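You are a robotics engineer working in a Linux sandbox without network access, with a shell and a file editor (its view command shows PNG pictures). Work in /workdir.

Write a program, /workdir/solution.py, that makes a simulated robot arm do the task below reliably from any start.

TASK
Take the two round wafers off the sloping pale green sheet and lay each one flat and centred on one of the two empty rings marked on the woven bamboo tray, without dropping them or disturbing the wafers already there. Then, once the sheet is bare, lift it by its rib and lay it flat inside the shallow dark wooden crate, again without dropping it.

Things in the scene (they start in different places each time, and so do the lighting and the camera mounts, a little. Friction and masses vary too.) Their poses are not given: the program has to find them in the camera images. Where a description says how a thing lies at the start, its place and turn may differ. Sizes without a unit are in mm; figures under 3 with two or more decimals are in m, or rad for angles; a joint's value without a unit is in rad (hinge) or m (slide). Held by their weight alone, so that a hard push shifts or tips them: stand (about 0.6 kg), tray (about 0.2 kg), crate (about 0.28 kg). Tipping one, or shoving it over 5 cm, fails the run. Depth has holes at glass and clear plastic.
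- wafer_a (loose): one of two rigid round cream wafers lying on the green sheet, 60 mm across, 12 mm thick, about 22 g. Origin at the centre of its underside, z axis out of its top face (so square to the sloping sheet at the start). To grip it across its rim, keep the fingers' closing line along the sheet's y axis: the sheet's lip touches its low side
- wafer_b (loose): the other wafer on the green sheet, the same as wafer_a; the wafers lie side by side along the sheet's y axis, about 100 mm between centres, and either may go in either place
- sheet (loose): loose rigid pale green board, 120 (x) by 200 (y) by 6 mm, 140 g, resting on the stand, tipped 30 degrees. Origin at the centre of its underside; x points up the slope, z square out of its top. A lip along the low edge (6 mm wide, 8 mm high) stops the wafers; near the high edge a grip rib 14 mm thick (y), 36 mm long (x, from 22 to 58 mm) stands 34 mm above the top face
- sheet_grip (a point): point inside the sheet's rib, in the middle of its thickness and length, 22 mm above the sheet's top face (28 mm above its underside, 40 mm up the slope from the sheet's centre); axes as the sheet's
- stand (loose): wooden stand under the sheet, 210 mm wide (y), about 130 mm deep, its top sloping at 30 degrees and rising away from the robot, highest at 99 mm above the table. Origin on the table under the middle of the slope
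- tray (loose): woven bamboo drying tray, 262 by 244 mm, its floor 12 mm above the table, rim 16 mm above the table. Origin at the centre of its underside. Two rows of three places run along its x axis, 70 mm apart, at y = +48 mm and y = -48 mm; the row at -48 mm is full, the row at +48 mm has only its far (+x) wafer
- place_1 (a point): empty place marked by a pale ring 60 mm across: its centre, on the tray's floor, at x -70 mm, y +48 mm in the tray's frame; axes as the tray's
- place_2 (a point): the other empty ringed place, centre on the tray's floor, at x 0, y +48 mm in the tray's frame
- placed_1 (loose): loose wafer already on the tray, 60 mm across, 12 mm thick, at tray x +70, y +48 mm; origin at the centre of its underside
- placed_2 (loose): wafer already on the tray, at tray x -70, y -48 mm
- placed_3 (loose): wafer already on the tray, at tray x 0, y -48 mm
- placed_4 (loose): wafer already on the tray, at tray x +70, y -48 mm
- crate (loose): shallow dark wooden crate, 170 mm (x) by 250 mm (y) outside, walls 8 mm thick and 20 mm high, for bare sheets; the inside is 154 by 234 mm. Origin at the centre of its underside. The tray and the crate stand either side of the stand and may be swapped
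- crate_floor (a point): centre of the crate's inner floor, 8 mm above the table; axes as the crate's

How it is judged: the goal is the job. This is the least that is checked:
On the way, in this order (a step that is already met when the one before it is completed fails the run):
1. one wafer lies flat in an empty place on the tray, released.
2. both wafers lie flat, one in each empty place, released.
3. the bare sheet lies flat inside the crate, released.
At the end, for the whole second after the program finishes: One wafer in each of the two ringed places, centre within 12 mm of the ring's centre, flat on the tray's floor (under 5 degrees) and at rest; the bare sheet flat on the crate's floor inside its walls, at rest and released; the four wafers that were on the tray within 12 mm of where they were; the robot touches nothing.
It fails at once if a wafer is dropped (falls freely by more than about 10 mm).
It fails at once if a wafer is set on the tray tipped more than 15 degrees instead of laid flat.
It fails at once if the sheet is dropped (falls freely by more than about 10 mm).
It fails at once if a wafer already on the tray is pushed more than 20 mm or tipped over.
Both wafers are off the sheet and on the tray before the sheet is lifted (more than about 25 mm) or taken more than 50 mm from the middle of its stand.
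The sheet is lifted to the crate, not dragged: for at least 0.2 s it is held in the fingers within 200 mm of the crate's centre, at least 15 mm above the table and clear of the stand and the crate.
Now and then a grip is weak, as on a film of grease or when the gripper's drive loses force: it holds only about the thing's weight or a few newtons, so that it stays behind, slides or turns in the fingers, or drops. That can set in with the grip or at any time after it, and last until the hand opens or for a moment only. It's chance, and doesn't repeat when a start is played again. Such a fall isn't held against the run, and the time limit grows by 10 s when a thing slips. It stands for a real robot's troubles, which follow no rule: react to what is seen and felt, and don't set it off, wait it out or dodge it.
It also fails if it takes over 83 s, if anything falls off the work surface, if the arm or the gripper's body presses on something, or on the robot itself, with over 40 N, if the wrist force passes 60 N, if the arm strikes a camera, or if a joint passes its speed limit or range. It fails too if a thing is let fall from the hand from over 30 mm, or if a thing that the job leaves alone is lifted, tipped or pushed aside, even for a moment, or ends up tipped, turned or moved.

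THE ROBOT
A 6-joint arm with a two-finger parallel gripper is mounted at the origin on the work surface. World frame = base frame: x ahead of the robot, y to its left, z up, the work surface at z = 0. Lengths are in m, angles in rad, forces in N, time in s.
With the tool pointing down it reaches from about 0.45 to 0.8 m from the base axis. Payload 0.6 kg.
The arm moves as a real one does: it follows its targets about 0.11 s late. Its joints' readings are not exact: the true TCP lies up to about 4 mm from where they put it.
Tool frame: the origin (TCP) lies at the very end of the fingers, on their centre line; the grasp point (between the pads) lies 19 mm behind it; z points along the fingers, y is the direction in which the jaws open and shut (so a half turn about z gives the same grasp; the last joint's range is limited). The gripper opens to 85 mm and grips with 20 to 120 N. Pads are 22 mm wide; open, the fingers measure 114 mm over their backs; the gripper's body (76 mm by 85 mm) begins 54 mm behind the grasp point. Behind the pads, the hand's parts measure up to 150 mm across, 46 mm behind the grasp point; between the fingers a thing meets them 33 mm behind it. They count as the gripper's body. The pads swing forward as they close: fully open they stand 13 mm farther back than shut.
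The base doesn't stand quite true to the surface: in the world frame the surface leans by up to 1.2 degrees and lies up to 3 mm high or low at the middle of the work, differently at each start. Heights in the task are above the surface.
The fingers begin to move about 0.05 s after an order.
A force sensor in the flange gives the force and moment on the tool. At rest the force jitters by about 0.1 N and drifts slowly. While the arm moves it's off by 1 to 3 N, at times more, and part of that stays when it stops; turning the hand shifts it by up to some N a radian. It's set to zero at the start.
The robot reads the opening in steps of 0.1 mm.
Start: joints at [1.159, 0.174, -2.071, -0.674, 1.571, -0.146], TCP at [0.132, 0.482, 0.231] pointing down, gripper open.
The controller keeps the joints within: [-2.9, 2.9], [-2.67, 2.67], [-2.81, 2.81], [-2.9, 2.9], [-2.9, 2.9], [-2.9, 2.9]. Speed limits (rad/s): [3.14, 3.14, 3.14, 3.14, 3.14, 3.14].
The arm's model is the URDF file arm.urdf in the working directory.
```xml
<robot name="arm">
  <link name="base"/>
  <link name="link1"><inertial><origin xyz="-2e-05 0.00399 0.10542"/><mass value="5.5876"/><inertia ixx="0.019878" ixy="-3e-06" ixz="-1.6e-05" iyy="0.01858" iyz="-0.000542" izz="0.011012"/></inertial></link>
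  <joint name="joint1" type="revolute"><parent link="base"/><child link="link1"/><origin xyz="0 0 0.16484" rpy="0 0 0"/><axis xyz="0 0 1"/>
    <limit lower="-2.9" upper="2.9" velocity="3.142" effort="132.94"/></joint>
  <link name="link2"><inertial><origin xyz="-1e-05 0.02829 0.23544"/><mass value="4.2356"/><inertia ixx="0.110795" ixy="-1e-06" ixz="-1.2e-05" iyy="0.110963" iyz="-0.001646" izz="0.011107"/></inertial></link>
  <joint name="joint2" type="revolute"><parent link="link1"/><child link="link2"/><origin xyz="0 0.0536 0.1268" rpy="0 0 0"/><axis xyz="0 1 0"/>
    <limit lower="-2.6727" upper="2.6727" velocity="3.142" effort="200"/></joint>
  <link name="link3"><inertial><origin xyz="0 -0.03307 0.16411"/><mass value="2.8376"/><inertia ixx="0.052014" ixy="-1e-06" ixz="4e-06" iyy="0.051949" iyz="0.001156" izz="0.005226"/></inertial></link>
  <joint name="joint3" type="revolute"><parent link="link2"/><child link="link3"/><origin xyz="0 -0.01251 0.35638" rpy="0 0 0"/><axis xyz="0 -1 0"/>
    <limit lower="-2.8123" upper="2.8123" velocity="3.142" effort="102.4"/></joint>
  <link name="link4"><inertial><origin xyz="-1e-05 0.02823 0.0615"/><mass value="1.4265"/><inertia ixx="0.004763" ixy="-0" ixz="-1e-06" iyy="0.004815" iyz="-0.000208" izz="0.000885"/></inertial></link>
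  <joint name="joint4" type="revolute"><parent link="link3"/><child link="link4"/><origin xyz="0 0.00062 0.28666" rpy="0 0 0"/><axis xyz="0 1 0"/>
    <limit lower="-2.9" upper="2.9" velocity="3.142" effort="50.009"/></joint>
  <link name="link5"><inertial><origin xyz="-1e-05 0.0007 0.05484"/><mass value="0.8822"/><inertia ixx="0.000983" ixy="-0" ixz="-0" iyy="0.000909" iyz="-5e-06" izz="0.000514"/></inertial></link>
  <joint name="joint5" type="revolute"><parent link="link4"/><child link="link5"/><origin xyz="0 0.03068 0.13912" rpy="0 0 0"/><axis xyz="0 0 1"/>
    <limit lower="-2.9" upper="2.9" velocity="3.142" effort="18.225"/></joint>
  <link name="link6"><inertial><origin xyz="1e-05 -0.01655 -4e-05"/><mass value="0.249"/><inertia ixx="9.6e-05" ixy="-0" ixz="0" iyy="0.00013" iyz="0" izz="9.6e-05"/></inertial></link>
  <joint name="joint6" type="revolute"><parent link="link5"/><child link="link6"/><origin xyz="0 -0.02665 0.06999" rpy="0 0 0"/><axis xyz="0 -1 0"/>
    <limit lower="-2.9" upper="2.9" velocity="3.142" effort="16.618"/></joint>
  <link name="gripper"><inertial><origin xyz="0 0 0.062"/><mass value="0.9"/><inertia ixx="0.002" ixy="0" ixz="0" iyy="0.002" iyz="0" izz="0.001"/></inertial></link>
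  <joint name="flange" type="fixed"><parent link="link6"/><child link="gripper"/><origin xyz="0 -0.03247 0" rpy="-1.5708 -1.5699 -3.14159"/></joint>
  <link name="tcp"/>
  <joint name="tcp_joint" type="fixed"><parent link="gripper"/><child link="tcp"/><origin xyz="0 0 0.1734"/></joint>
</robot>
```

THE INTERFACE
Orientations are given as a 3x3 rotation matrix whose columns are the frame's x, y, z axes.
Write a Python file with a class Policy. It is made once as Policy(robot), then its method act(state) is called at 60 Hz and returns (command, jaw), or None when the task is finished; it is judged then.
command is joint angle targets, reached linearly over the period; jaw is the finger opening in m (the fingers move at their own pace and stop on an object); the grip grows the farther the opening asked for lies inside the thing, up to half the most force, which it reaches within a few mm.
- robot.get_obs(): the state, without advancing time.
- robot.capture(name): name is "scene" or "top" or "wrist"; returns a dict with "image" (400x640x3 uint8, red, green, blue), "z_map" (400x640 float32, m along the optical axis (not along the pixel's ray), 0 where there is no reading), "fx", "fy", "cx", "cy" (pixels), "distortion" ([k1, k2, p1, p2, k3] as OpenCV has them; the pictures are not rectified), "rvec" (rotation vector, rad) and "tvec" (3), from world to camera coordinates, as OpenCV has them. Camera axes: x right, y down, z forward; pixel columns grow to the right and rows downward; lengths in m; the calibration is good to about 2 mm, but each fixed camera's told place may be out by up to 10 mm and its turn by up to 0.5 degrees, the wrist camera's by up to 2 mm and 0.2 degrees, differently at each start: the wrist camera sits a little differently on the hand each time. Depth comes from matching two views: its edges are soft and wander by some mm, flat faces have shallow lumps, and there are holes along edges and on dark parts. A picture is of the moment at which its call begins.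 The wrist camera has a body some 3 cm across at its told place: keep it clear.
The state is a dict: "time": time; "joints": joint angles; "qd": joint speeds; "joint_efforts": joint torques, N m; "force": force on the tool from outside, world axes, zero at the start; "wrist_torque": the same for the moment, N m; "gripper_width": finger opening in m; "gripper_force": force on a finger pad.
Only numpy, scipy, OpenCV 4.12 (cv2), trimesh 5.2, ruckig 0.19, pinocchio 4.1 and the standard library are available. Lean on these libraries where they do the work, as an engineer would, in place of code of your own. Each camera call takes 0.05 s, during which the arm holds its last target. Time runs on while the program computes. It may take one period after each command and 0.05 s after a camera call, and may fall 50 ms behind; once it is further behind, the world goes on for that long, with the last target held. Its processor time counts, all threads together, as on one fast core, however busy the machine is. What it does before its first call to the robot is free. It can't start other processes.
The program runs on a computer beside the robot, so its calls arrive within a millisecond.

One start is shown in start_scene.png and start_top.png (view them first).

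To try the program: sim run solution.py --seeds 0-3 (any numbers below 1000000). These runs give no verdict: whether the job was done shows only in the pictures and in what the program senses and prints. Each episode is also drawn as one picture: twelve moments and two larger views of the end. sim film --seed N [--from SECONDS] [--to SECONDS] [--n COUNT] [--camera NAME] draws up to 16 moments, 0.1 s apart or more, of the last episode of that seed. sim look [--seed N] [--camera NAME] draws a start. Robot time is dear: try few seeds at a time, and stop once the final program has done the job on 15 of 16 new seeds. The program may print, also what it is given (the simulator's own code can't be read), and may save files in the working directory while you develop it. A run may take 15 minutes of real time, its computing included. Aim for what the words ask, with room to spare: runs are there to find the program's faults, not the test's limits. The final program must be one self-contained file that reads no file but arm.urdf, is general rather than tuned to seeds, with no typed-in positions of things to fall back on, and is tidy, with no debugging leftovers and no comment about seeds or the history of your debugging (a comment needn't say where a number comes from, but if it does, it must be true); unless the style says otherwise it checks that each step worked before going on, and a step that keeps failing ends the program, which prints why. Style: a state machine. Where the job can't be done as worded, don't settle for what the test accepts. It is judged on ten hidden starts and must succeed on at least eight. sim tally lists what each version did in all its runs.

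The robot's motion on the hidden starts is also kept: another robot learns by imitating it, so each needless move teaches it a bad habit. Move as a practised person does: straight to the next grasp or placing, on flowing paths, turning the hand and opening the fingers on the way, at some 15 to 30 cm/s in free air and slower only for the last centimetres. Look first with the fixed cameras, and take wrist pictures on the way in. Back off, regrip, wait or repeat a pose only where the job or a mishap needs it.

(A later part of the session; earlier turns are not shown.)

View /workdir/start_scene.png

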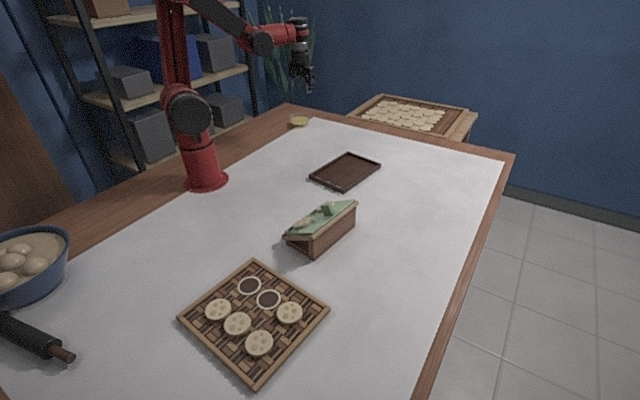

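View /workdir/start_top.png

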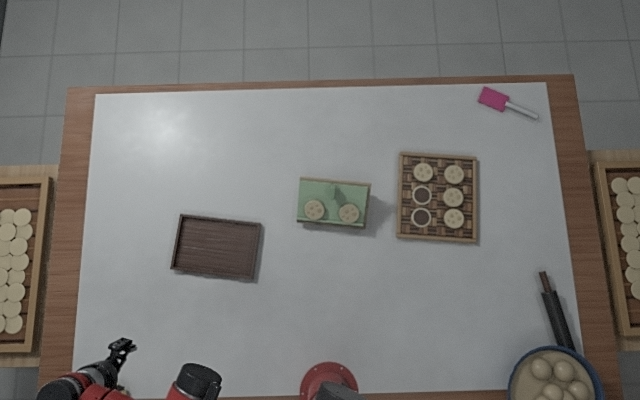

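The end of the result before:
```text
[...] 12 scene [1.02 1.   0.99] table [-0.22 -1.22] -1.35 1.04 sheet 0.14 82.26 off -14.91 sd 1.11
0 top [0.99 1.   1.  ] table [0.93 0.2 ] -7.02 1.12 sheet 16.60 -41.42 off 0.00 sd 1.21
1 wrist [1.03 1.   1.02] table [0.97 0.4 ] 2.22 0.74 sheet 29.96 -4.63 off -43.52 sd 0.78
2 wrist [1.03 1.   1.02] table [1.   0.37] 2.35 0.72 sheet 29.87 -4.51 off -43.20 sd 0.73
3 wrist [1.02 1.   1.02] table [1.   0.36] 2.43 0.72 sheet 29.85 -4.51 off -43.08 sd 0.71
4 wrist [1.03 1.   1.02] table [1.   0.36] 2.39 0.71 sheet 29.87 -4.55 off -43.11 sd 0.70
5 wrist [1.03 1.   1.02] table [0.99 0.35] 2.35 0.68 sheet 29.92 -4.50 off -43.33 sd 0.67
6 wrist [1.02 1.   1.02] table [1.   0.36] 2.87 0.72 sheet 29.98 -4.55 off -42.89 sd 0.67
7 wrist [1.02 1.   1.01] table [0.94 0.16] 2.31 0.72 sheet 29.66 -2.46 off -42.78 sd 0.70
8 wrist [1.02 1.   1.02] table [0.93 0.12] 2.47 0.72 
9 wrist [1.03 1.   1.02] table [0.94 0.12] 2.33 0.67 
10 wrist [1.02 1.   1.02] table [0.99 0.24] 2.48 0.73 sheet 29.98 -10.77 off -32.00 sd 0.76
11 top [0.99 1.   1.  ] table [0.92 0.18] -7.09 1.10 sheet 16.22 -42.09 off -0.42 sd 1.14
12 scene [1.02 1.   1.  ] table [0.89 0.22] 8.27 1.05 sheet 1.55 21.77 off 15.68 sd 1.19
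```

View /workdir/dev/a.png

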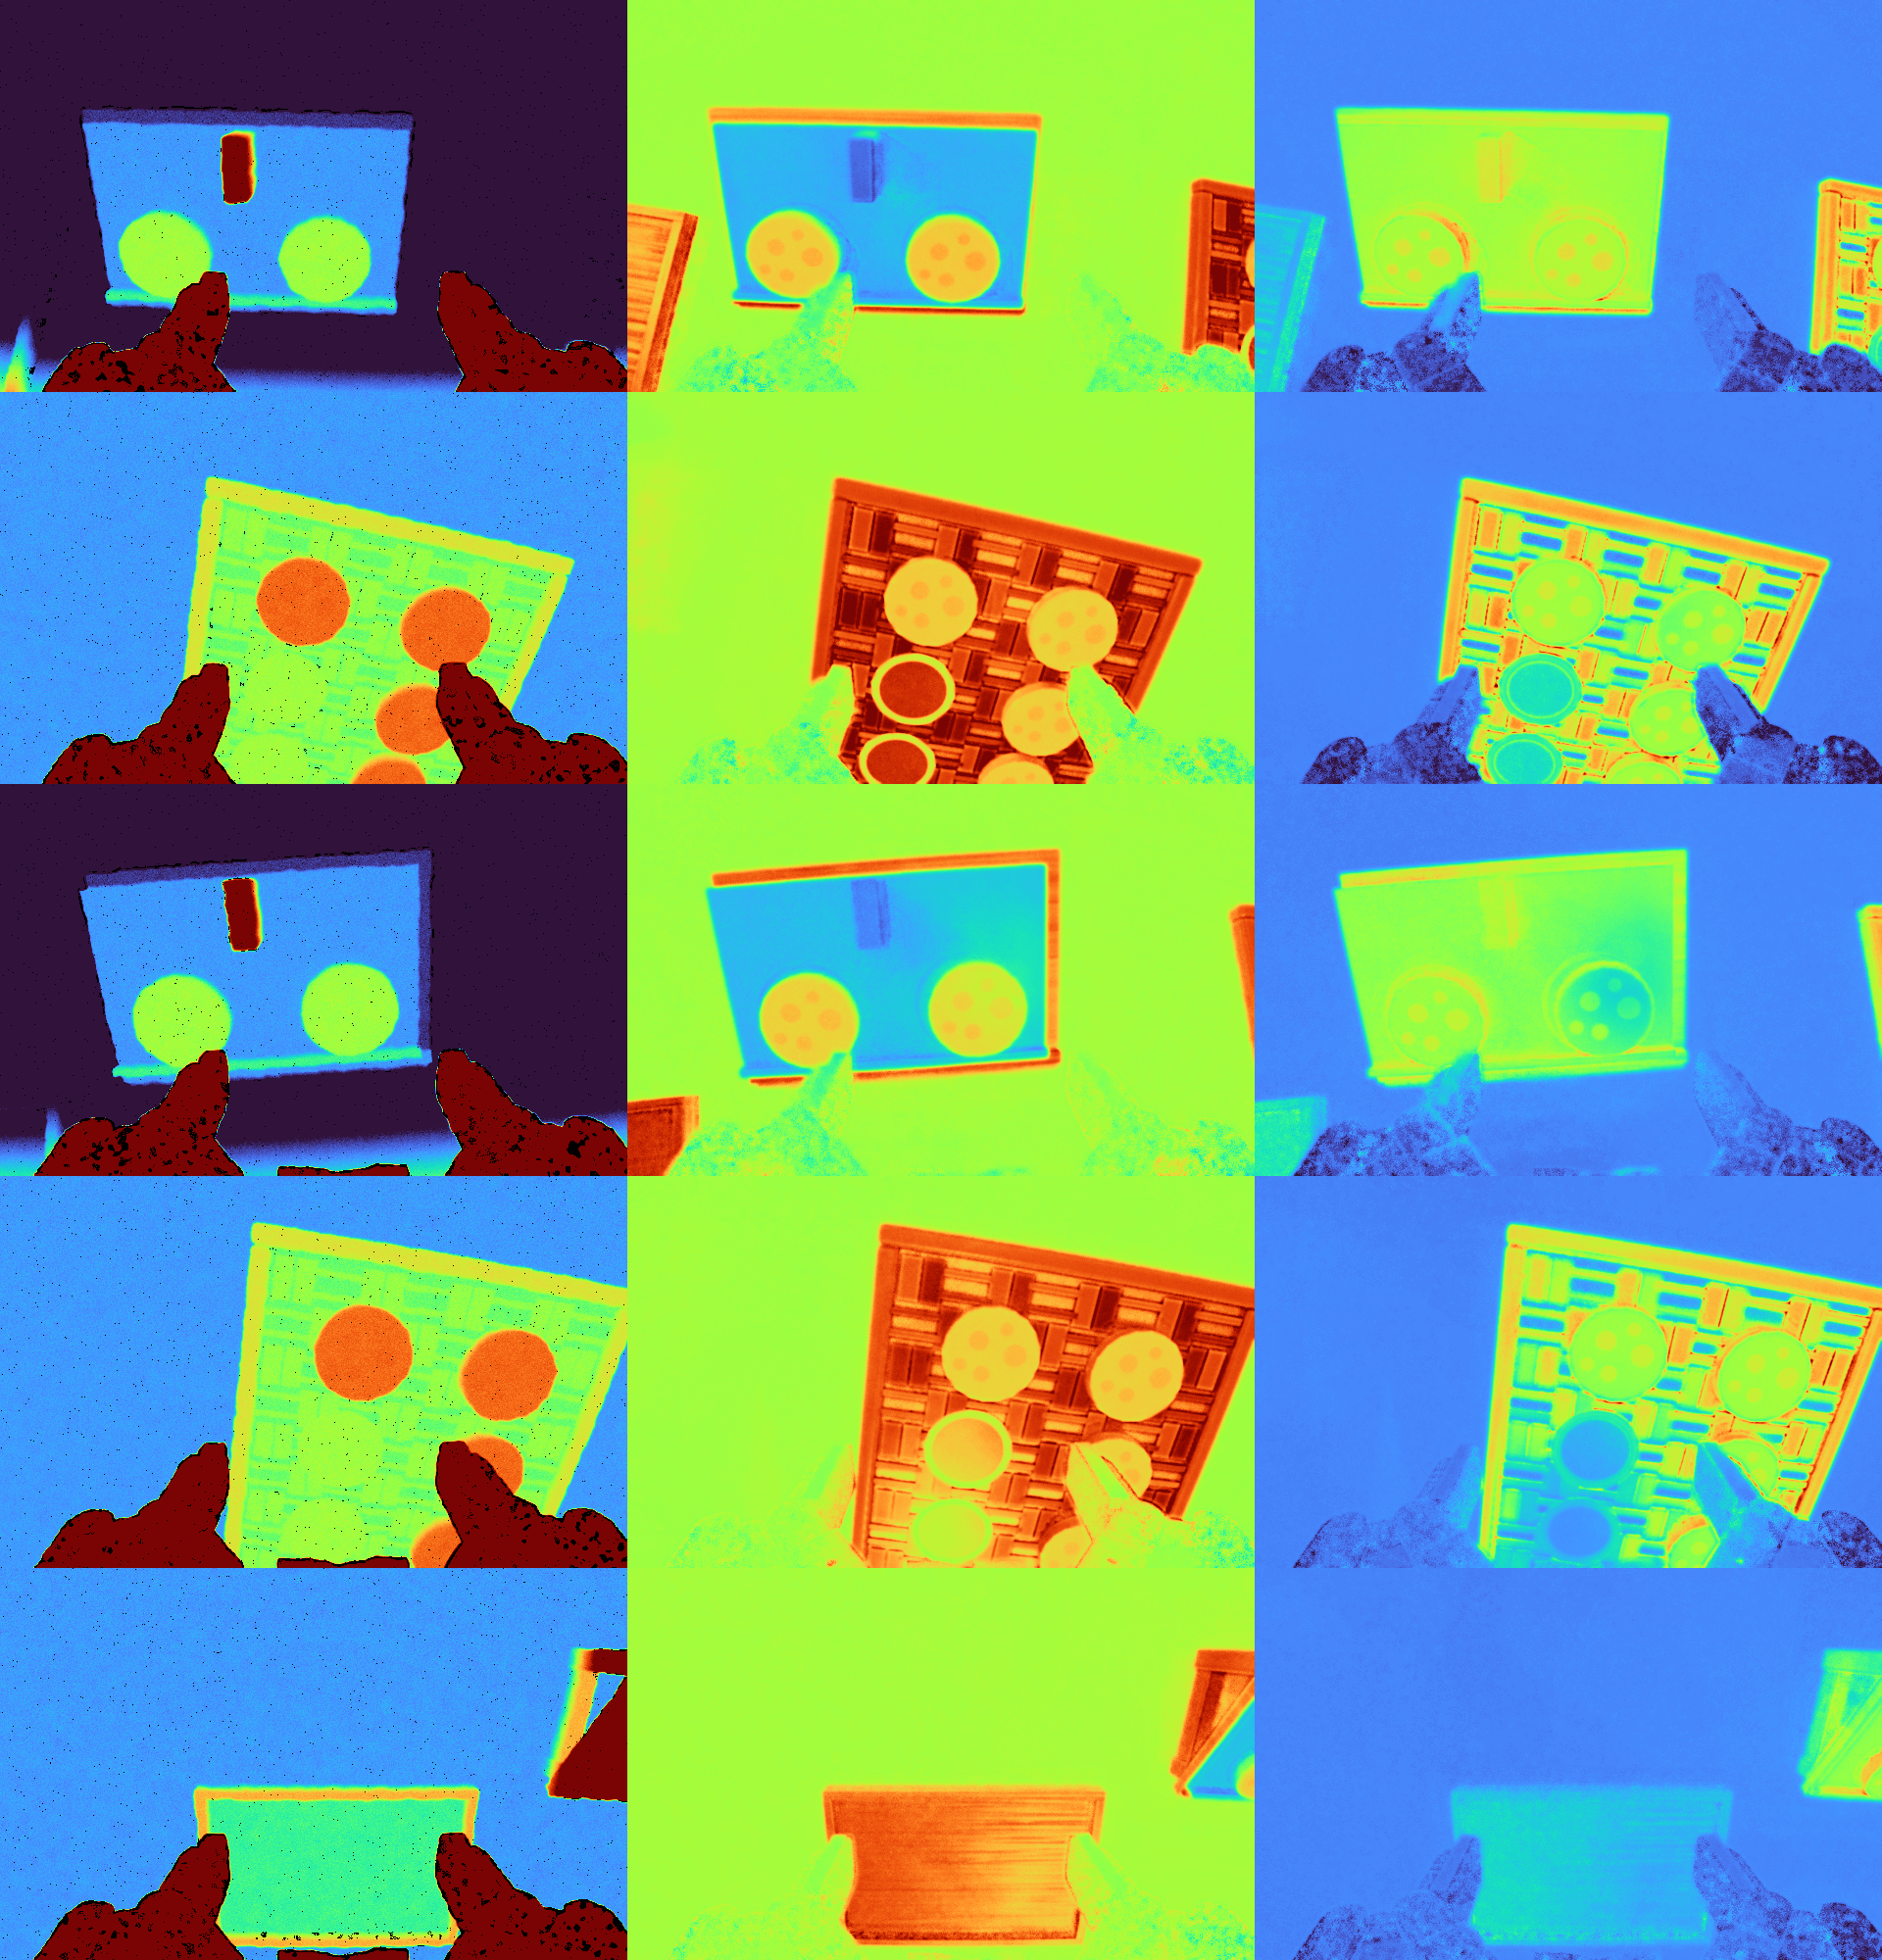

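```bash
cd /workdir; cat > solution.py <<'E'
"""Lay two wafers from the sloping sheet on the tray, then the sheet in the crate.

The top camera finds everything roughly; the wrist camera, on the way in, finds
it exactly and shows how the load lies in the fingers. Policy is a state machine
whose states are generators: each yields once per control period and returns the
next state. Poses are 4x4 matrices in the world frame; units are m, rad, N and s.
"""
from collections import Counter
from dataclasses import dataclass
from pathlib import Path

import cv2
import numpy as np
import pinocchio as pin
from scipy.optimize import least_squares

cv2.setNumThreads(1)

# The things, as the task describes them. Their origins are on their undersides.
WAFER_RADIUS, WAFER_THICKNESS = 0.030, 0.012
SHEET_SIZE, SHEET_THICKNESS = np.array([0.120, 0.200]), 0.006
RIB_X, RIB_HEIGHT, RIB_THICKNESS = 0.040, 0.034, 0.014
RINGS = ((0.0, 0.048), (-0.070, 0.048))
TRAY_WAFERS = ((0.070, 0.048), (-0.070, -0.048), (0.0, -0.048), (0.070, -0.048))


@dataclass(frozen=True)
class Container:
    """A shallow rectangular thing with a rim, standing on the table."""
    name: str
    size: tuple
    floor: float
    rim_height: float
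    rim_width: float


TRAY = Container("tray", (0.262, 0.244), 0.012, 0.016, 0.012)
CRATE = Container("crate", (0.170, 0.250), 0.008, 0.020, 0.008)


@dataclass(frozen=True)
class Load:
    """A kind of thing to be moved, and how it is handled."""
    name: str
    container: Container
    width: float          # between the pads when gripped
    opening: float        # of the fingers around it
    grip_x: float         # where it is gripped, along its own x axis
    tip_height: float     # of the fingertips above its underside
    travel_height: float  # of the TCP above the table, to pass the stand


WAFER = Load("wafer", TRAY, 2 * WAFER_RADIUS, 0.074, 0.0, 0.003, 0.120)
SHEET = Load("sheet", CRATE, RIB_THICKNESS, 0.040, RIB_X - 0.003, 0.010, 0.140)

PERIOD = 1 / 60
CAMERA_TIME = 0.05
ARM_LAG = 0.11
SPEED, TURN_SPEED, TOUCH_SPEED = 0.28, 1.2, 0.020
RAMP = 0.45               # time to speed up, slow down or round a corner
STANDOFF = 0.085          # length of the straight run in to a grasp and out of it
SEARCH_HEIGHT = 0.17      # clears the stand and the rib from any side
SQUEEZE = 0.010           # the opening asked for lies this far inside the load
TOUCH_FORCE, BUMP_FORCE, FIRM_GRIP = 3.0, 10.0, 15.0
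WAFER_TOLERANCE, SHEET_TOLERANCE, FLAT = 0.006, 0.014, np.radians(3)
MAX_TRIES = 5


class GiveUp(Exception):
    """The job can't be carried on; the message says why."""


# ------------------------------------------------------------------ geometry

X, Y, Z = np.eye(3)
POINT_DOWN = np.diag([1.0, -1.0, -1.0, 1.0])


def unit(v):
    return v / np.linalg.norm(v)


def angle(a, b):
    return np.arccos(np.clip(a @ b, -1, 1))


def shift(x=0.0, y=0.0, z=0.0):
    pose = np.eye(4)
    pose[:3, 3] = x, y, z
    return pose


def turn(yaw):
    pose = np.eye(4)
    pose[:3, :3] = pin.exp3(yaw * Z)
    return pose


def frame(origin, z_axis, x_hint=X):
    """The pose with this origin and z axis whose x axis is nearest to x_hint."""
    y_axis = unit(np.cross(z_axis, x_hint))
    pose = shift(*origin)
    pose[:3, :3] = np.column_stack([np.cross(y_axis, z_axis), y_axis, z_axis])
    return pose


def local(pose, points):
    return (points - pose[:3, 3]) @ pose[:3, :3]


def world(pose, points):
    return points @ pose[:3, :3].T + pose[:3, 3]


def distance(a, b):
    return np.linalg.norm(a[:3, 3] - b[:3, 3])


def thin(points, count):
    return points[::max(1, len(points) // count)]


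def fit_plane(points, tolerance, up=Z):
    """A pose on the plane that holds most of the points, its z axis on the side of `up`."""
    points = thin(points, 1500).astype(float)
    a, b, c = points[np.random.default_rng(0).integers(len(points), size=(3, 60))]
    normals = np.cross(b - a, c - a)
    lengths = np.linalg.norm(normals, axis=1)
    near = np.abs(points @ normals.T - (a * normals).sum(1)) < tolerance * lengths
    near = near[:, near.sum(0).argmax()]
    for _ in range(3):
        centre = points[near].mean(0)
        normal = np.linalg.eigh(np.cov(points[near].T))[1][:, 0]
        near = np.abs((points - centre) @ normal) < tolerance
    return frame(centre, normal if normal @ up > 0 else -normal)


def bounding_box(plane, points):
    """Pose and size of the smallest rectangle round the points, x along its short side."""
    centre, size, degrees = cv2.minAreaRect(local(plane, points)[:, :2].astype(np.float32) * 1000)
    yaw = np.radians(degrees + (90 if size[0] > size[1] else 0))
    return plane @ shift(*np.divide(centre, 1000)) @ turn(yaw), np.sort(size) / 1000


# ---------------------------------------------------------------- perception

def regions(mask, min_pixels):
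    """The connected regions of a mask, as (rows, columns) indices, largest first."""
    _, labels, stats, _ = cv2.connectedComponentsWithStats(mask.astype(np.uint8), connectivity=4)
    for label in 1 + np.argsort(-stats[1:, cv2.CC_STAT_AREA]):
        left, top, width, height, area = stats[label]
        if area < min_pixels:
            break
        rows, columns = np.nonzero(labels[top:top + height, left:left + width] == label)
        yield rows + top, columns + left


def eroded(mask, size):
    kernel = cv2.getStructuringElement(cv2.MORPH_ELLIPSE, (size, size))
    return cv2.erode(mask.astype(np.uint8), kernel) > 0


class Camera:
    """One of the robot's cameras, read at every step-th pixel."""

    def __init__(self, robot, name, step, noise):
        self.robot, self.name, self.step, self.noise = robot, name, step, noise
        self.matrix = self.distortion = self.rays = None

    def view(self, table=None):
        shot = self.robot.capture(self.name)
        if self.rays is None:
            self.matrix = np.array([[shot["fx"], 0, shot["cx"]], [0, shot["fy"], shot["cy"]], [0, 0, 1]])
            self.distortion = np.asarray(shot["distortion"], float)
            rows, columns = np.indices(shot["z_map"].shape, np.float32)[:, ::self.step, ::self.step]
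            pixels = np.dstack([columns, rows]).reshape(-1, 1, 2)
            rays = cv2.undistortPoints(pixels, self.matrix, self.distortion).reshape(*rows.shape, 2)
            self.rays = np.dstack([rays, np.ones_like(rows)])
        return View(self, shot, table)


class View:
    """A picture as world points, with their heights above the table and their colours."""

    def __init__(self, camera, shot, table):
        self.camera, self.rvec, self.tvec = camera, shot["rvec"], shot["tvec"]
        every = np.s_[::camera.step, ::camera.step]
        rotation = cv2.Rodrigues(self.rvec)[0]
        self.eye = -rotation.T @ self.tvec
        self.depth = cv2.medianBlur(shot["z_map"], 5)[every]
        self.valid = self.depth > 0
        self.points = cv2.transform(camera.rays * self.depth[..., None], np.c_[rotation.T, self.eye])
        colour = np.log(cv2.blur(shot["image"], (3, 3))[every].astype(np.float32) + 1)

        grey = np.abs(colour[..., 0] - colour[..., 2]) < 0.1
        cloth = self.valid & grey & (np.abs(self.points[..., 2]) < 0.035)
        if cloth.mean() > 0.03:
            table = fit_plane(self.points[cloth], camera.noise)
            colour -= np.median(thin(colour[cloth], 2000), axis=0)
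        elif table is None:
            raise GiveUp(f"the {camera.name} camera doesn't show the table")
        else:
            colour -= np.percentile(colour[..., 1], 80)
        self.table = table
        self.height = self.height_above(table)
        self.redness = colour[..., 0] - colour[..., 1]
        self.brightness = np.exp(colour[..., 1])
        self.low = self.valid & (self.height > -0.01) & (self.height < 0.25)

    def height_above(self, plane):
        return self.points @ plane[:3, 2].astype(np.float32) - float(plane[:3, 3] @ plane[:3, 2])

    def smooth(self):
        """Where the surface has no step or bend: inverse depth is linear across a plane."""
        inverse = cv2.GaussianBlur(1 / np.where(self.valid, self.depth, 10), (0, 0), 1.0)
        bend = sum(np.abs(cv2.Sobel(inverse, -1, *order, ksize=1)) for order in ((2, 0), (0, 2)))
        return self.valid & (bend * self.depth ** 2 < 0.0005)

    def along_rays(self, points):
        """What is seen in the direction of each point; NaN where nothing is."""
        camera = self.camera
        pixels = cv2.projectPoints(points.reshape(-1, 3), self.rvec, self.tvec,
                                   camera.matrix, camera.distortion)[0]
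        columns, rows = np.rint(pixels[:, 0] / camera.step).astype(int).T
        inside = (rows >= 0) & (rows < self.valid.shape[0]) & (columns >= 0) & (columns < self.valid.shape[1])
        rows, columns = rows * inside, columns * inside
        seen = np.where((inside & self.valid[rows, columns])[:, None], self.points[rows, columns], np.nan)
        return seen.reshape(points.shape)


def spot_wafers(view):
    """Rough poses of the wafers in a distant view: broad, pale, raised spots."""
    pale = (view.redness > -0.02) & (view.redness < 0.15) & (view.brightness > 0.5)
    cores = eroded(view.low & pale & (view.height > 0.006), 11)
    return [frame(view.points[core].mean(0), view.table[:3, 2]) @ shift(z=-WAFER_THICKNESS)
            for core in regions(cores, 8) if len(core[0]) < 250]


def spot_container(view, kind, sheet):
    """Rough pose of the tray or the crate in the top view, told by its size."""
    near_stand = (np.abs(local(sheet, view.points)[..., :2]) < SHEET_SIZE / 2 + 0.02).all(-1)
    raised = cv2.blur(view.height, (3, 3)) > 0.004
    mask = view.low & raised & (view.height < 0.035) & ~(near_stand & (view.height > 0.022))
    best, best_error = None, 0.035
    for region in regions(eroded(mask, 5), 1500):
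        pose, size = bounding_box(view.table, view.points[region])
        error = np.abs(size - np.sort(kind.size)).max()
        if error < best_error:
            best, best_error = pose, error
    if best is None:
        raise GiveUp(f"the top camera doesn't show the {kind.name}")
    if kind is CRATE:
        return best

    def pattern_match(pose):
        spots = np.array([(*xy, kind.floor) for xy in TRAY_WAFERS + RINGS])
        heights = local(pose, view.along_rays(world(pose, spots)))[:, 2] - kind.floor - WAFER_THICKNESS / 2
        return np.nansum(heights[:len(TRAY_WAFERS)]) - np.nansum(heights[len(TRAY_WAFERS):])

    return max((best @ turn(quarter * np.pi / 2) for quarter in range(4)), key=pattern_match)


def fit_disc(view, top):
    """Centre `top`, a pose on a flat face, on that face if it is a wafer's; else None."""
    bearings = np.linspace(0, 2 * np.pi, 40, endpoint=False)
    spokes = np.column_stack([np.cos(bearings), np.sin(bearings), np.zeros_like(bearings)])
    radii = np.arange(0.004, 0.050, 0.001)
    heights = local(top, view.along_rays(world(top, spokes[:, None] * radii[:, None])))[..., 2]
    leaves = (~(np.abs(heights) < 0.003)).argmax(1)
    beyond = np.take_along_axis(heights, np.minimum(leaves[:, None] + np.arange(7), len(radii) - 1), 1)
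    # A rim is where the surface falls away; where it rises, something hides the rim.
    falls = (leaves > 0) & (beyond < -0.006).any(1) & ~(beyond > 0.003).any(1)
    rim = spokes[falls, :2] * radii[leaves[falls], None]
    if len(rim) < 12:
        return None
    fit = least_squares(lambda c: np.linalg.norm(rim - c, axis=1) - WAFER_RADIUS, np.zeros(2),
                        loss="soft_l1", f_scale=0.0015, max_nfev=15)
    on_circle = np.abs(fit.fun) < 0.003
    return top @ shift(*fit.x) if on_circle.sum() >= max(12, 0.7 * len(rim)) else None


def find_wafers(view):
    """Poses of the wafers in a wrist view: flat round faces that stand proud."""
    wafers = []
    faces = eroded(view.smooth() & view.low & (view.brightness > 0.35) & (view.redness > -0.03), 3)
    for face in regions(faces, 80):
        area = np.sum(view.depth[face] ** 2) * (view.camera.step / view.camera.matrix[0, 0]) ** 2
        if not 0.15 < area / (np.pi * WAFER_RADIUS ** 2) < 1.1:
            continue
        points = view.points[face]
        top = fit_disc(view, fit_plane(points, view.camera.noise, up=view.eye - points[0]))
        if top is not None:
            wafer = top @ shift(z=-WAFER_THICKNESS)
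            if all(distance(wafer, other) > 0.008 for other in wafers):
                wafers.append(wafer)
    return wafers


def find_sheet(view, tool=None):
    """Pose of the sheet, from its green face and its rib; `tool` is the hand if that holds it."""
    green = view.low & (view.redness < -0.05) & (view.brightness > 0.25)
    parts = list(regions(green, 400))
    if not parts:
        return None
    points = np.concatenate([view.points[part] for part in parts])
    plane = fit_plane(points, view.camera.noise, up=view.eye - points[0])
    points = points[np.linalg.norm(points - plane[:3, 3], axis=1) < SHEET_SIZE[1]]
    heights = local(plane, points)[:, 2]
    face = points[np.abs(heights) < 1.5 * view.camera.noise]
    if tool is not None:
        # The pads square and centre the rib, and hide it; the high edge gives the rest.
        plane = frame(plane[:3, 3], plane[:3, 2], np.cross(plane[:3, 2], tool[:3, 1]))
        high_edge = np.percentile(local(plane, face)[:, 0], 99.5)
        return plane @ shift(high_edge - SHEET_SIZE[0] / 2, local(plane, tool[:3, 3])[1], -SHEET_THICKNESS)

    box, size = bounding_box(plane, face)
    rib = points[(heights > RIB_HEIGHT - 4 * view.camera.noise) & (heights < RIB_HEIGHT + 0.01)]
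    if len(rib) < 5 or np.abs(size - SHEET_SIZE).max() > 0.04:
        return None
    rib_x, rib_y, _ = np.percentile(local(box, rib), (5, 95), axis=0).mean(0)
    return box @ shift(rib_x, rib_y) @ turn(np.pi * (rib_x < 0)) @ shift(-RIB_X, 0, -SHEET_THICKNESS)


def find_container(view, kind, guess):
    """Pose of the tray or the crate, from the top of its rim in a wrist view; else None."""
    table = view.table
    start = frame(guess[:3, 3] - local(table, guess[:3, 3])[2] * table[:3, 2], table[:3, 2], guess[:3, 0])
    on_top = view.valid & (view.height > kind.rim_height - 0.002) & (view.height < kind.rim_height + 0.003)
    points = local(start, thin(view.points[eroded(on_top, 2)], 1200))[:, :2]
    half = (np.array(kind.size) - kind.rim_width) / 2

    def outside(move, points):
        """How far each point lies outside the rim's centre line, along x and along y."""
        return np.abs((points - move[:2]) @ turn(move[2])[:2, :2]) - half

    move = np.zeros(3)
    for gate in (0.025, 0.010):
        rim = points[np.abs(outside(move, points).max(1)) < gate]
        if len(rim) < 60:
            return None
        move = least_squares(lambda m: outside(m, rim).max(1), move, x_scale=(1, 1, 10),
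                             loss="soft_l1", f_scale=kind.rim_width / 2, max_nfev=15).x
    gaps = outside(move, rim)
    on_rim = np.abs(gaps.max(1)) < kind.rim_width * 0.6
    sides = np.bincount(gaps[on_rim].argmax(1), minlength=2)
    return start @ shift(*move[:2]) @ turn(move[2]) if sides.min() > 15 and on_rim.mean() > 0.7 else None


# -------------------------------------------------------------------- motion

class Arm:
    """Kinematics of the TCP."""

    def __init__(self):
        beside = Path(__file__).with_name("arm.urdf")
        self.model = pin.buildModelFromUrdf(str(beside if beside.exists() else "arm.urdf"))
        self.data = self.model.createData()
        self.tcp = self.model.getFrameId("tcp")

    def pose(self, joints):
        pin.framesForwardKinematics(self.model, self.data, joints)
        return self.data.oMf[self.tcp].homogeneous.copy()

    def solve(self, goal, joints):
        """The joint angles near `joints` that put the TCP at `goal`; None if out of reach."""
        for _ in range(40):
            pose = self.pose(joints)
            error = np.r_[goal[:3, 3] - pose[:3, 3], pin.log3(goal[:3, :3] @ pose[:3, :3].T)]
            if np.abs(error).max() < 1e-5:
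                return joints if (np.abs(joints) < self.model.upperPositionLimit - 0.03).all() else None
            jacobian = pin.computeFrameJacobian(self.model, self.data, joints, self.tcp, pin.LOCAL_WORLD_ALIGNED)
            step = jacobian.T @ np.linalg.solve(jacobian @ jacobian.T + 1e-5 * np.eye(6), error)
            joints = joints + step / max(1, np.abs(step).max() / 0.3)
        return None


@dataclass
class Stroke:
    """A straight move and turn that speeds up and slows down smoothly."""
    move: np.ndarray
    rotation: np.ndarray
    start: float
    ramp: float
    braking: float

    @property
    def end(self):
        return self.braking + self.ramp

    def progress(self, time):
        def run(t):
            rising = np.clip(t, 0, self.ramp)
            return (rising - self.ramp / np.pi * np.sin(np.pi * rising / self.ramp)) / 2 + max(t - self.ramp, 0)

        return (run(time - self.start) - run(time - self.braking)) / (self.braking - self.start)


class Motion:
    """The hand's path as a sum of strokes: overlapping them rounds corners and folds in corrections."""

    def __init__(self, pose):
        self.time = 0.0
        self.reset(pose)

    def reset(self, pose):
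        self.origin, self.goal, self.strokes = pose, pose, []

    @property
    def end(self):
        return max([self.time] + [stroke.end for stroke in self.strokes])

    def add(self, goal, start=None, speed=SPEED, ramp=RAMP):
        """Head for `goal` from time `start`, by default as the last stroke begins to brake."""
        if start is None:
            start = max([self.time] + [stroke.braking for stroke in self.strokes])
        move = goal[:3, 3] - self.goal[:3, 3]
        rotation = pin.log3(goal[:3, :3] @ self.goal[:3, :3].T)
        duration = max(ramp, np.linalg.norm(move) / speed, np.linalg.norm(rotation) / TURN_SPEED)
        self.strokes.append(Stroke(move, rotation, start, ramp, start + duration))
        self.goal = goal
        return self.strokes[-1]

    def correct(self, goal, ramp=0.2):
        """Shift the end of the path to `goal`, beginning now."""
        return self.add(goal, self.time, SPEED / 3, ramp)

    def pose(self, lead=0.0):
        pose = self.origin.copy()
        for stroke in self.strokes:
            share = stroke.progress(self.time + lead)
            pose[:3, 3] += share * stroke.move
            pose[:3, :3] = pin.exp3(share * stroke.rotation) @ pose[:3, :3]
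        return pose
E
cat > dev/tp.py <<'E'
import pickle,glob,sys,time;sys.path.insert(0,'.')
from solution import *
np.set_printoptions(precision=1,suppress=True,linewidth=200)
class R:
    def capture(s,n): return s.c
r=R()
def d(T): return None if T is None else f'{T[:3,3]*1000} yaw {np.degrees(np.arctan2(T[1,0],T[0,0])):.1f} tilt {np.degrees(angle(T[:3,2],Z)):.1f}'
top=Camera(r,'top',1,.004);wr=Camera(r,'wrist',2,.0015)
def survey(c):
    r.c=c;t=time.process_time();v=top.view();S=find_sheet(v);print('sheet',d(S))
    T=spot_container(v,TRAY,S);C=spot_container(v,CRATE,S);W=spot_wafers(v);print(' tray',d(T),'\n crate',d(C),'\n ',[local(S,w[:3,3])*1000 for w in W if distance(w,S)<.12],len(W),time.process_time()-t)
    return S,T,C
if __name__=='__main__':
  for f in sorted(glob.glob('data/g*.pkl')): survey(pickle.load(open(f,'rb'))['top'])
  for f in sorted(glob.glob('data/t*.pkl')):
    log,caps=pickle.load(open(f,'rb'));S,T,C=survey(caps[0])
    for c in caps[1:11]:
        r.c=c;t=[time.process_time()];v=wr.view();t+=[time.process_time()];s=find_sheet(v);t+=[time.process_time()];W=find_wafers(v);t+=[time.process_time()];tt=find_container(v,TRAY,T);t+=[time.process_time()];cc=find_container(v,CRATE,C)
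        print(np.diff(t)*1000,'S',d(s),'T',d(tt),'C',d(cc))
        for w in W: print('      ',d(w), local(tt,w[:3,3])*1000 if tt is not None else local(s,w[:3,3])*1000 if s is not None else '')
E
OMP_NUM_THREADS=1 python3 dev/tp.py
```

```text
sheet [553.7  18.8  66.5] yaw 7.9 tilt 29.5
 tray [ 551.1 -302.8    0.7] yaw -10.6 tilt 1.0 
 crate [495.5 357.9  -0.1] yaw 1.1 tilt 1.0 
  [array([-26.3,  50.3,   7.1]), array([-27.1, -55.9,   5.3])] 6 0.09647022100000002
sheet [598.5  33.5  73.1] yaw -4.6 tilt 28.6
 tray [ 475.5 -314.5    2.8] yaw -12.9 tilt 0.9 
 crate [560.4 337.4  13.1] yaw 169.4 tilt 0.9 
  [array([-26.6,  53.6,   5.4]), array([-24.8, -49.7,   7.5])] 8 0.05381375399999999
sheet [558.1  56.2  60.8] yaw 16.0 tilt 27.0
 tray [ 510.1 -359.1   -6.2] yaw -2.6 tilt 1.2 
 crate [481.1 340.9  -1.1] yaw 1.5 tilt 1.2 
  [array([-30. ,  51.2,   6.4]), array([-28. , -48.1,   6. ])] 6 0.05574657599999999
sheet [613.   -2.8  70.6] yaw -13.3 tilt 27.3
 tray [ 521.9 -329.7    2.1] yaw 7.6 tilt 0.8 
 crate [581.2 310.3  10.3] yaw 165.2 tilt 0.8 
  [array([-29.4,  48.5,   6.3]), array([-27.9, -56.1,   6. ])] 11 0.054078756000000006
sheet [658.2  13.   58.8] yaw -3.3 tilt 28.6
 tray [437.4 302.2  -1.1] yaw -13.3 tilt 1.0 
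 crate [ 468.  -309.9  -11.9] yaw 172.4 tilt 1.0 
  [array([-28.1,  47.6,   7.9]), array([-27.2, -53.8,   6.9])] 10 0.06447661399999993
sheet [606.2  28.1  58.9] yaw -4.3 tilt 28.1
 tray [ 488.2 -357.4   -4.1] yaw -10.2 tilt 0.9 
 crate [471.2 322.9  -6.1] yaw 178.1 tilt 0.9 
  [array([-30.5, -53.6,   3.5]), array([-28.9,  49.4,   7.3])] 6 0.06068561299999997
sheet [598.5  33.5  73.1] yaw -4.6 tilt 28.6
 tray [ 475.5 -314.5    2.8] yaw -12.9 tilt 0.9 
 crate [560.4 337.4  13.1] yaw 169.4 tilt 0.9 
  [array([-26.6,  53.6,   5.4]), array([-24.8, -49.7,   7.5])] 8 0.07224205699999997
[14.5  4.2 14.3  8.1] S [593.1  35.9  65. ] yaw -3.7 tilt 29.9 T None C [545.4 335.2   2.7] yaw 170.2 tilt 0.6
       [572.3  90.   58.7] yaw 0.8 tilt 29.8 [-24.2  52.8   5.9]
       [567.  -13.4  57.8] yaw 0.6 tilt 30.1 [-23.4 -50.8   5.9]
[ 8.4  4.4 10.9  5.2] S [592.8  35.9  65. ] yaw -3.9 tilt 29.7 T [ 470.7 -319.4   -4.1] yaw -12.6 tilt 0.6 C [545.1 335.4   2.7] yaw 170.4 tilt 0.6
       [572.1  89.2  59. ] yaw 0.6 tilt 29.6 [  9.3 421.5  58.9]
       [566.9 -13.8  58. ] yaw 0.7 tilt 29.9 [ 26.8 319.8  59. ]
[ 7.9  4.4 12.7  4.9] S [593.8  35.4  65.6] yaw -3.7 tilt 29.8 T [ 470.6 -319.2   -4.2] yaw -12.7 tilt 0.6 C [545.  335.3   2.7] yaw 170.4 tilt 0.6
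       [572.5  88.7  59.2] yaw 0.8 tilt 30.0 [  9.5 420.9  59.1]
       [566.7 -14.   57.8] yaw 0.7 tilt 30.1 [ 26.4 319.4  58.8]
[ 6.6  3.4 10.   3.8] S [592.9  35.3  65.1] yaw -3.6 tilt 29.8 T [ 471.6 -319.6   -4.2] yaw -12.2 tilt 0.6 C [544.6 335.5   2.8] yaw 170.6 tilt 0.6
       [572.5  89.   59. ] yaw 0.9 tilt 30.3 [ 12.1 421.3  58.9]
       [566.8 -14.1  57.9] yaw 0.6 tilt 30.2 [ 28.3 319.3  58.9]
[6.3 3.  7.8 2.7] S [593.2  34.   65.2] yaw -3.2 tilt 29.9 T [ 471.5 -319.1   -4.2] yaw -12.5 tilt 0.6 C [544.8 335.5   3. ] yaw 170.4 tilt 0.6
       [567.1 -14.1  58. ] yaw 0.8 tilt 30.2 [ 27.2 319.1  58.9]
       [572.9  88.7  59.4] yaw 0.6 tilt 29.8 [ 10.7 420.8  59.1]
[5.1 2.3 4.  2.3] S [593.7  35.3  65.9] yaw -3.6 tilt 29.8 T [ 471.5 -320.    -3.8] yaw -12.3 tilt 0.6 C [544.8 335.1   3.1] yaw 170.4 tilt 0.6
       [567.4 -14.6  58.7] yaw 0.6 tilt 30.0 [ 28.3 319.5  59.4]
[ 5.1  1.8 14.4  5.1] S None T [ 471.4 -319.4   -4.5] yaw -12.2 tilt 0.7 C None
       [ 548.3 -284.6    7.4] yaw 0.0 tilt 0.7 [67.8 50.5 11.5]
       [ 527.5 -378.2    6.3] yaw 0.0 tilt 0.6 [ 67.3 -45.5  11.5]
       [567.1 -16.3  59.1] yaw 0.5 tilt 29.3 [ 29.2 317.3  59.7]
       [ 455.4 -365.3    6.3] yaw -0.0 tilt 0.6 [ -6.  -48.1  11.4]
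[ 5.3  0.3 12.3  5.7] S None T [ 471.3 -319.8   -4.5] yaw -12.3 tilt 0.7 C None
       [ 547.4 -285.     7.5] yaw 0.0 tilt 0.7 [66.9 50.3 11.6]
       [ 527.4 -378.6    6.4] yaw -0.0 tilt 0.5 [ 67.3 -45.4  11.6]
       [ 455.5 -365.1    6.3] yaw -0.0 tilt 1.0 [ -5.8 -47.5  11.4]
[ 5.   0.3 12.8  6.1] S None T [ 472.1 -319.4   -4.3] yaw -12.3 tilt 0.7 C None
       [ 548.4 -285.1    7.6] yaw -0.0 tilt 0.8 [67.3 49.9 11.5]
       [ 528.5 -378.7    6.4] yaw 0.0 tilt 0.7 [ 67.7 -45.7  11.5]
       [ 456.2 -365.9    6.4] yaw 0.0 tilt 1.2 [ -5.6 -48.6  11.3]
       [ 576.  -326.2   -2. ] yaw -0.0 tilt 2.6 [102.9  15.6   2.4]
[5.1 1.1 1.5 0.4] S None T None C [545.3 335.2   4.9] yaw 170.4 tilt 0.6
sheet [606.2  28.1  58.9] yaw -4.3 tilt 28.1
 tray [ 488.2 -357.4   -4.1] yaw -10.2 tilt 0.9 
 crate [471.2 322.9  -6.1] yaw 178.1 tilt 0.9 
  [array([-30.5, -53.6,   3.5]), array([-28.9,  49.4,   7.3])] 6 0.03859840299999995
[5.2 2.6 7.2 0.4] S [613.7  33.7  66.6] yaw -2.8 tilt 29.0 T None C [470.6 318.4   2.2] yaw 179.8 tilt 1.0
       [593.5  83.2  60.1] yaw 1.3 tilt 28.9 [-22.9  48.4   6. ]
       [586.8 -19.1  60.8] yaw 1.6 tilt 29.1 [-24.  -54.1   5.8]
[5.1 2.6 5.8 0.3] S [613.5  32.7  66.8] yaw -2.7 tilt 28.9 T None C [469.8 317.9   2.6] yaw 179.8 tilt 1.1
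       [593.6  81.8  60.5] yaw 1.4 tilt 29.2 [-22.5  48.    5.9]
       [586.8 -20.1  61.1] yaw 1.3 tilt 28.9 [-24.  -54.    5.9]
[5.  2.6 5.8 0.3] S [614.2  32.8  67.3] yaw -3.3 tilt 28.8 T None C [470.1 317.5   2.7] yaw 179.8 tilt 1.1
       [593.4  81.4  60.5] yaw 1.3 tilt 29.0 [-24.   47.3   5.9]
       [587.  -20.7  61.4] yaw 1.4 tilt 28.9 [-24.  -55.1   5.9]
[5.1 2.9 7.3 0.3] S [613.8  32.5  67. ] yaw -3.5 tilt 28.9 T None C [470.  316.9   2.7] yaw 180.0 tilt 1.1
       [586.8 -20.7  61.2] yaw 1.6 tilt 29.3 [-23.5 -54.9   5.8]
       [593.5  80.6  60.6] yaw 1.4 tilt 29.1 [-23.4  46.7   5.9]
[5.3 3.2 6.8 2.2] S [613.9  31.7  67. ] yaw -3.4 tilt 28.9 T None C [472.9 318.9   2.7] yaw 178.3 tilt 1.1
       [587.4 -20.8  61.4] yaw 1.3 tilt 29.0 [-23.1 -54.    5.9]
       [593.8  80.1  60.6] yaw 1.4 tilt 29.0 [-23.2  47.1   5.9]
[5.3 2.8 5.2 0.3] S [613.7  32.8  67.4] yaw -3.7 tilt 28.9 T None C None
       [594.4  80.9  61.5] yaw 1.2 tilt 29.0 [-22.5  46.7   6. ]
[ 5.1  1.8 18.6  6.5] S None T [ 497.9 -358.1    5. ] yaw -8.5 tilt 1.0 C None
       [ 571.5 -321.2   15.1] yaw -0.0 tilt 1.2 [67.1 47.3 11.4]
       [585.8 -23.8  61.8] yaw 1.0 tilt 29.2 [ 36.6 343.3  59.1]
       [ 557.8 -411.8   15.6] yaw -0.0 tilt 0.9 [ 67.  -44.3  11.4]
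       [ 487.3 -403.9   16.6] yaw -0.0 tilt 1.1 [ -3.9 -46.9  11.4]
       [650.6 -54.8  78.1] yaw 1.1 tilt 28.9 [105.  322.2  76.5]
[ 5.2  0.3 14.3  6.3] S None T [ 497.8 -358.6    4.9] yaw -8.6 tilt 0.9 C None
       [ 571.1 -321.7   15. ] yaw 0.0 tilt 1.1 [66.8 47.4 11.4]
       [ 557.3 -412.3   15.5] yaw -0.0 tilt 1.3 [ 66.6 -44.3  11.5]
       [ 487.3 -404.8   16.5] yaw -0.0 tilt 1.1 [ -3.6 -47.3  11.3]
[ 4.9  0.3 16.9  5.4] S None T [ 498.7 -358.5    4.7] yaw -8.7 tilt 1.0 C None
       [ 571.6 -321.8   14.9] yaw -0.0 tilt 1.0 [66.3 47.2 11.4]
       [ 557.8 -412.4   15.3] yaw -0.0 tilt 0.8 [ 66.3 -44.4  11.5]
       [ 548.2 -461.5   -0.1] yaw -1.3 tilt 19.7 [ 64.6 -94.3  -4.2]
[5.2 1.3 1.4 0.4] S None T None C [471.9 318.5   3.4] yaw -180.0 tilt 1.0
```

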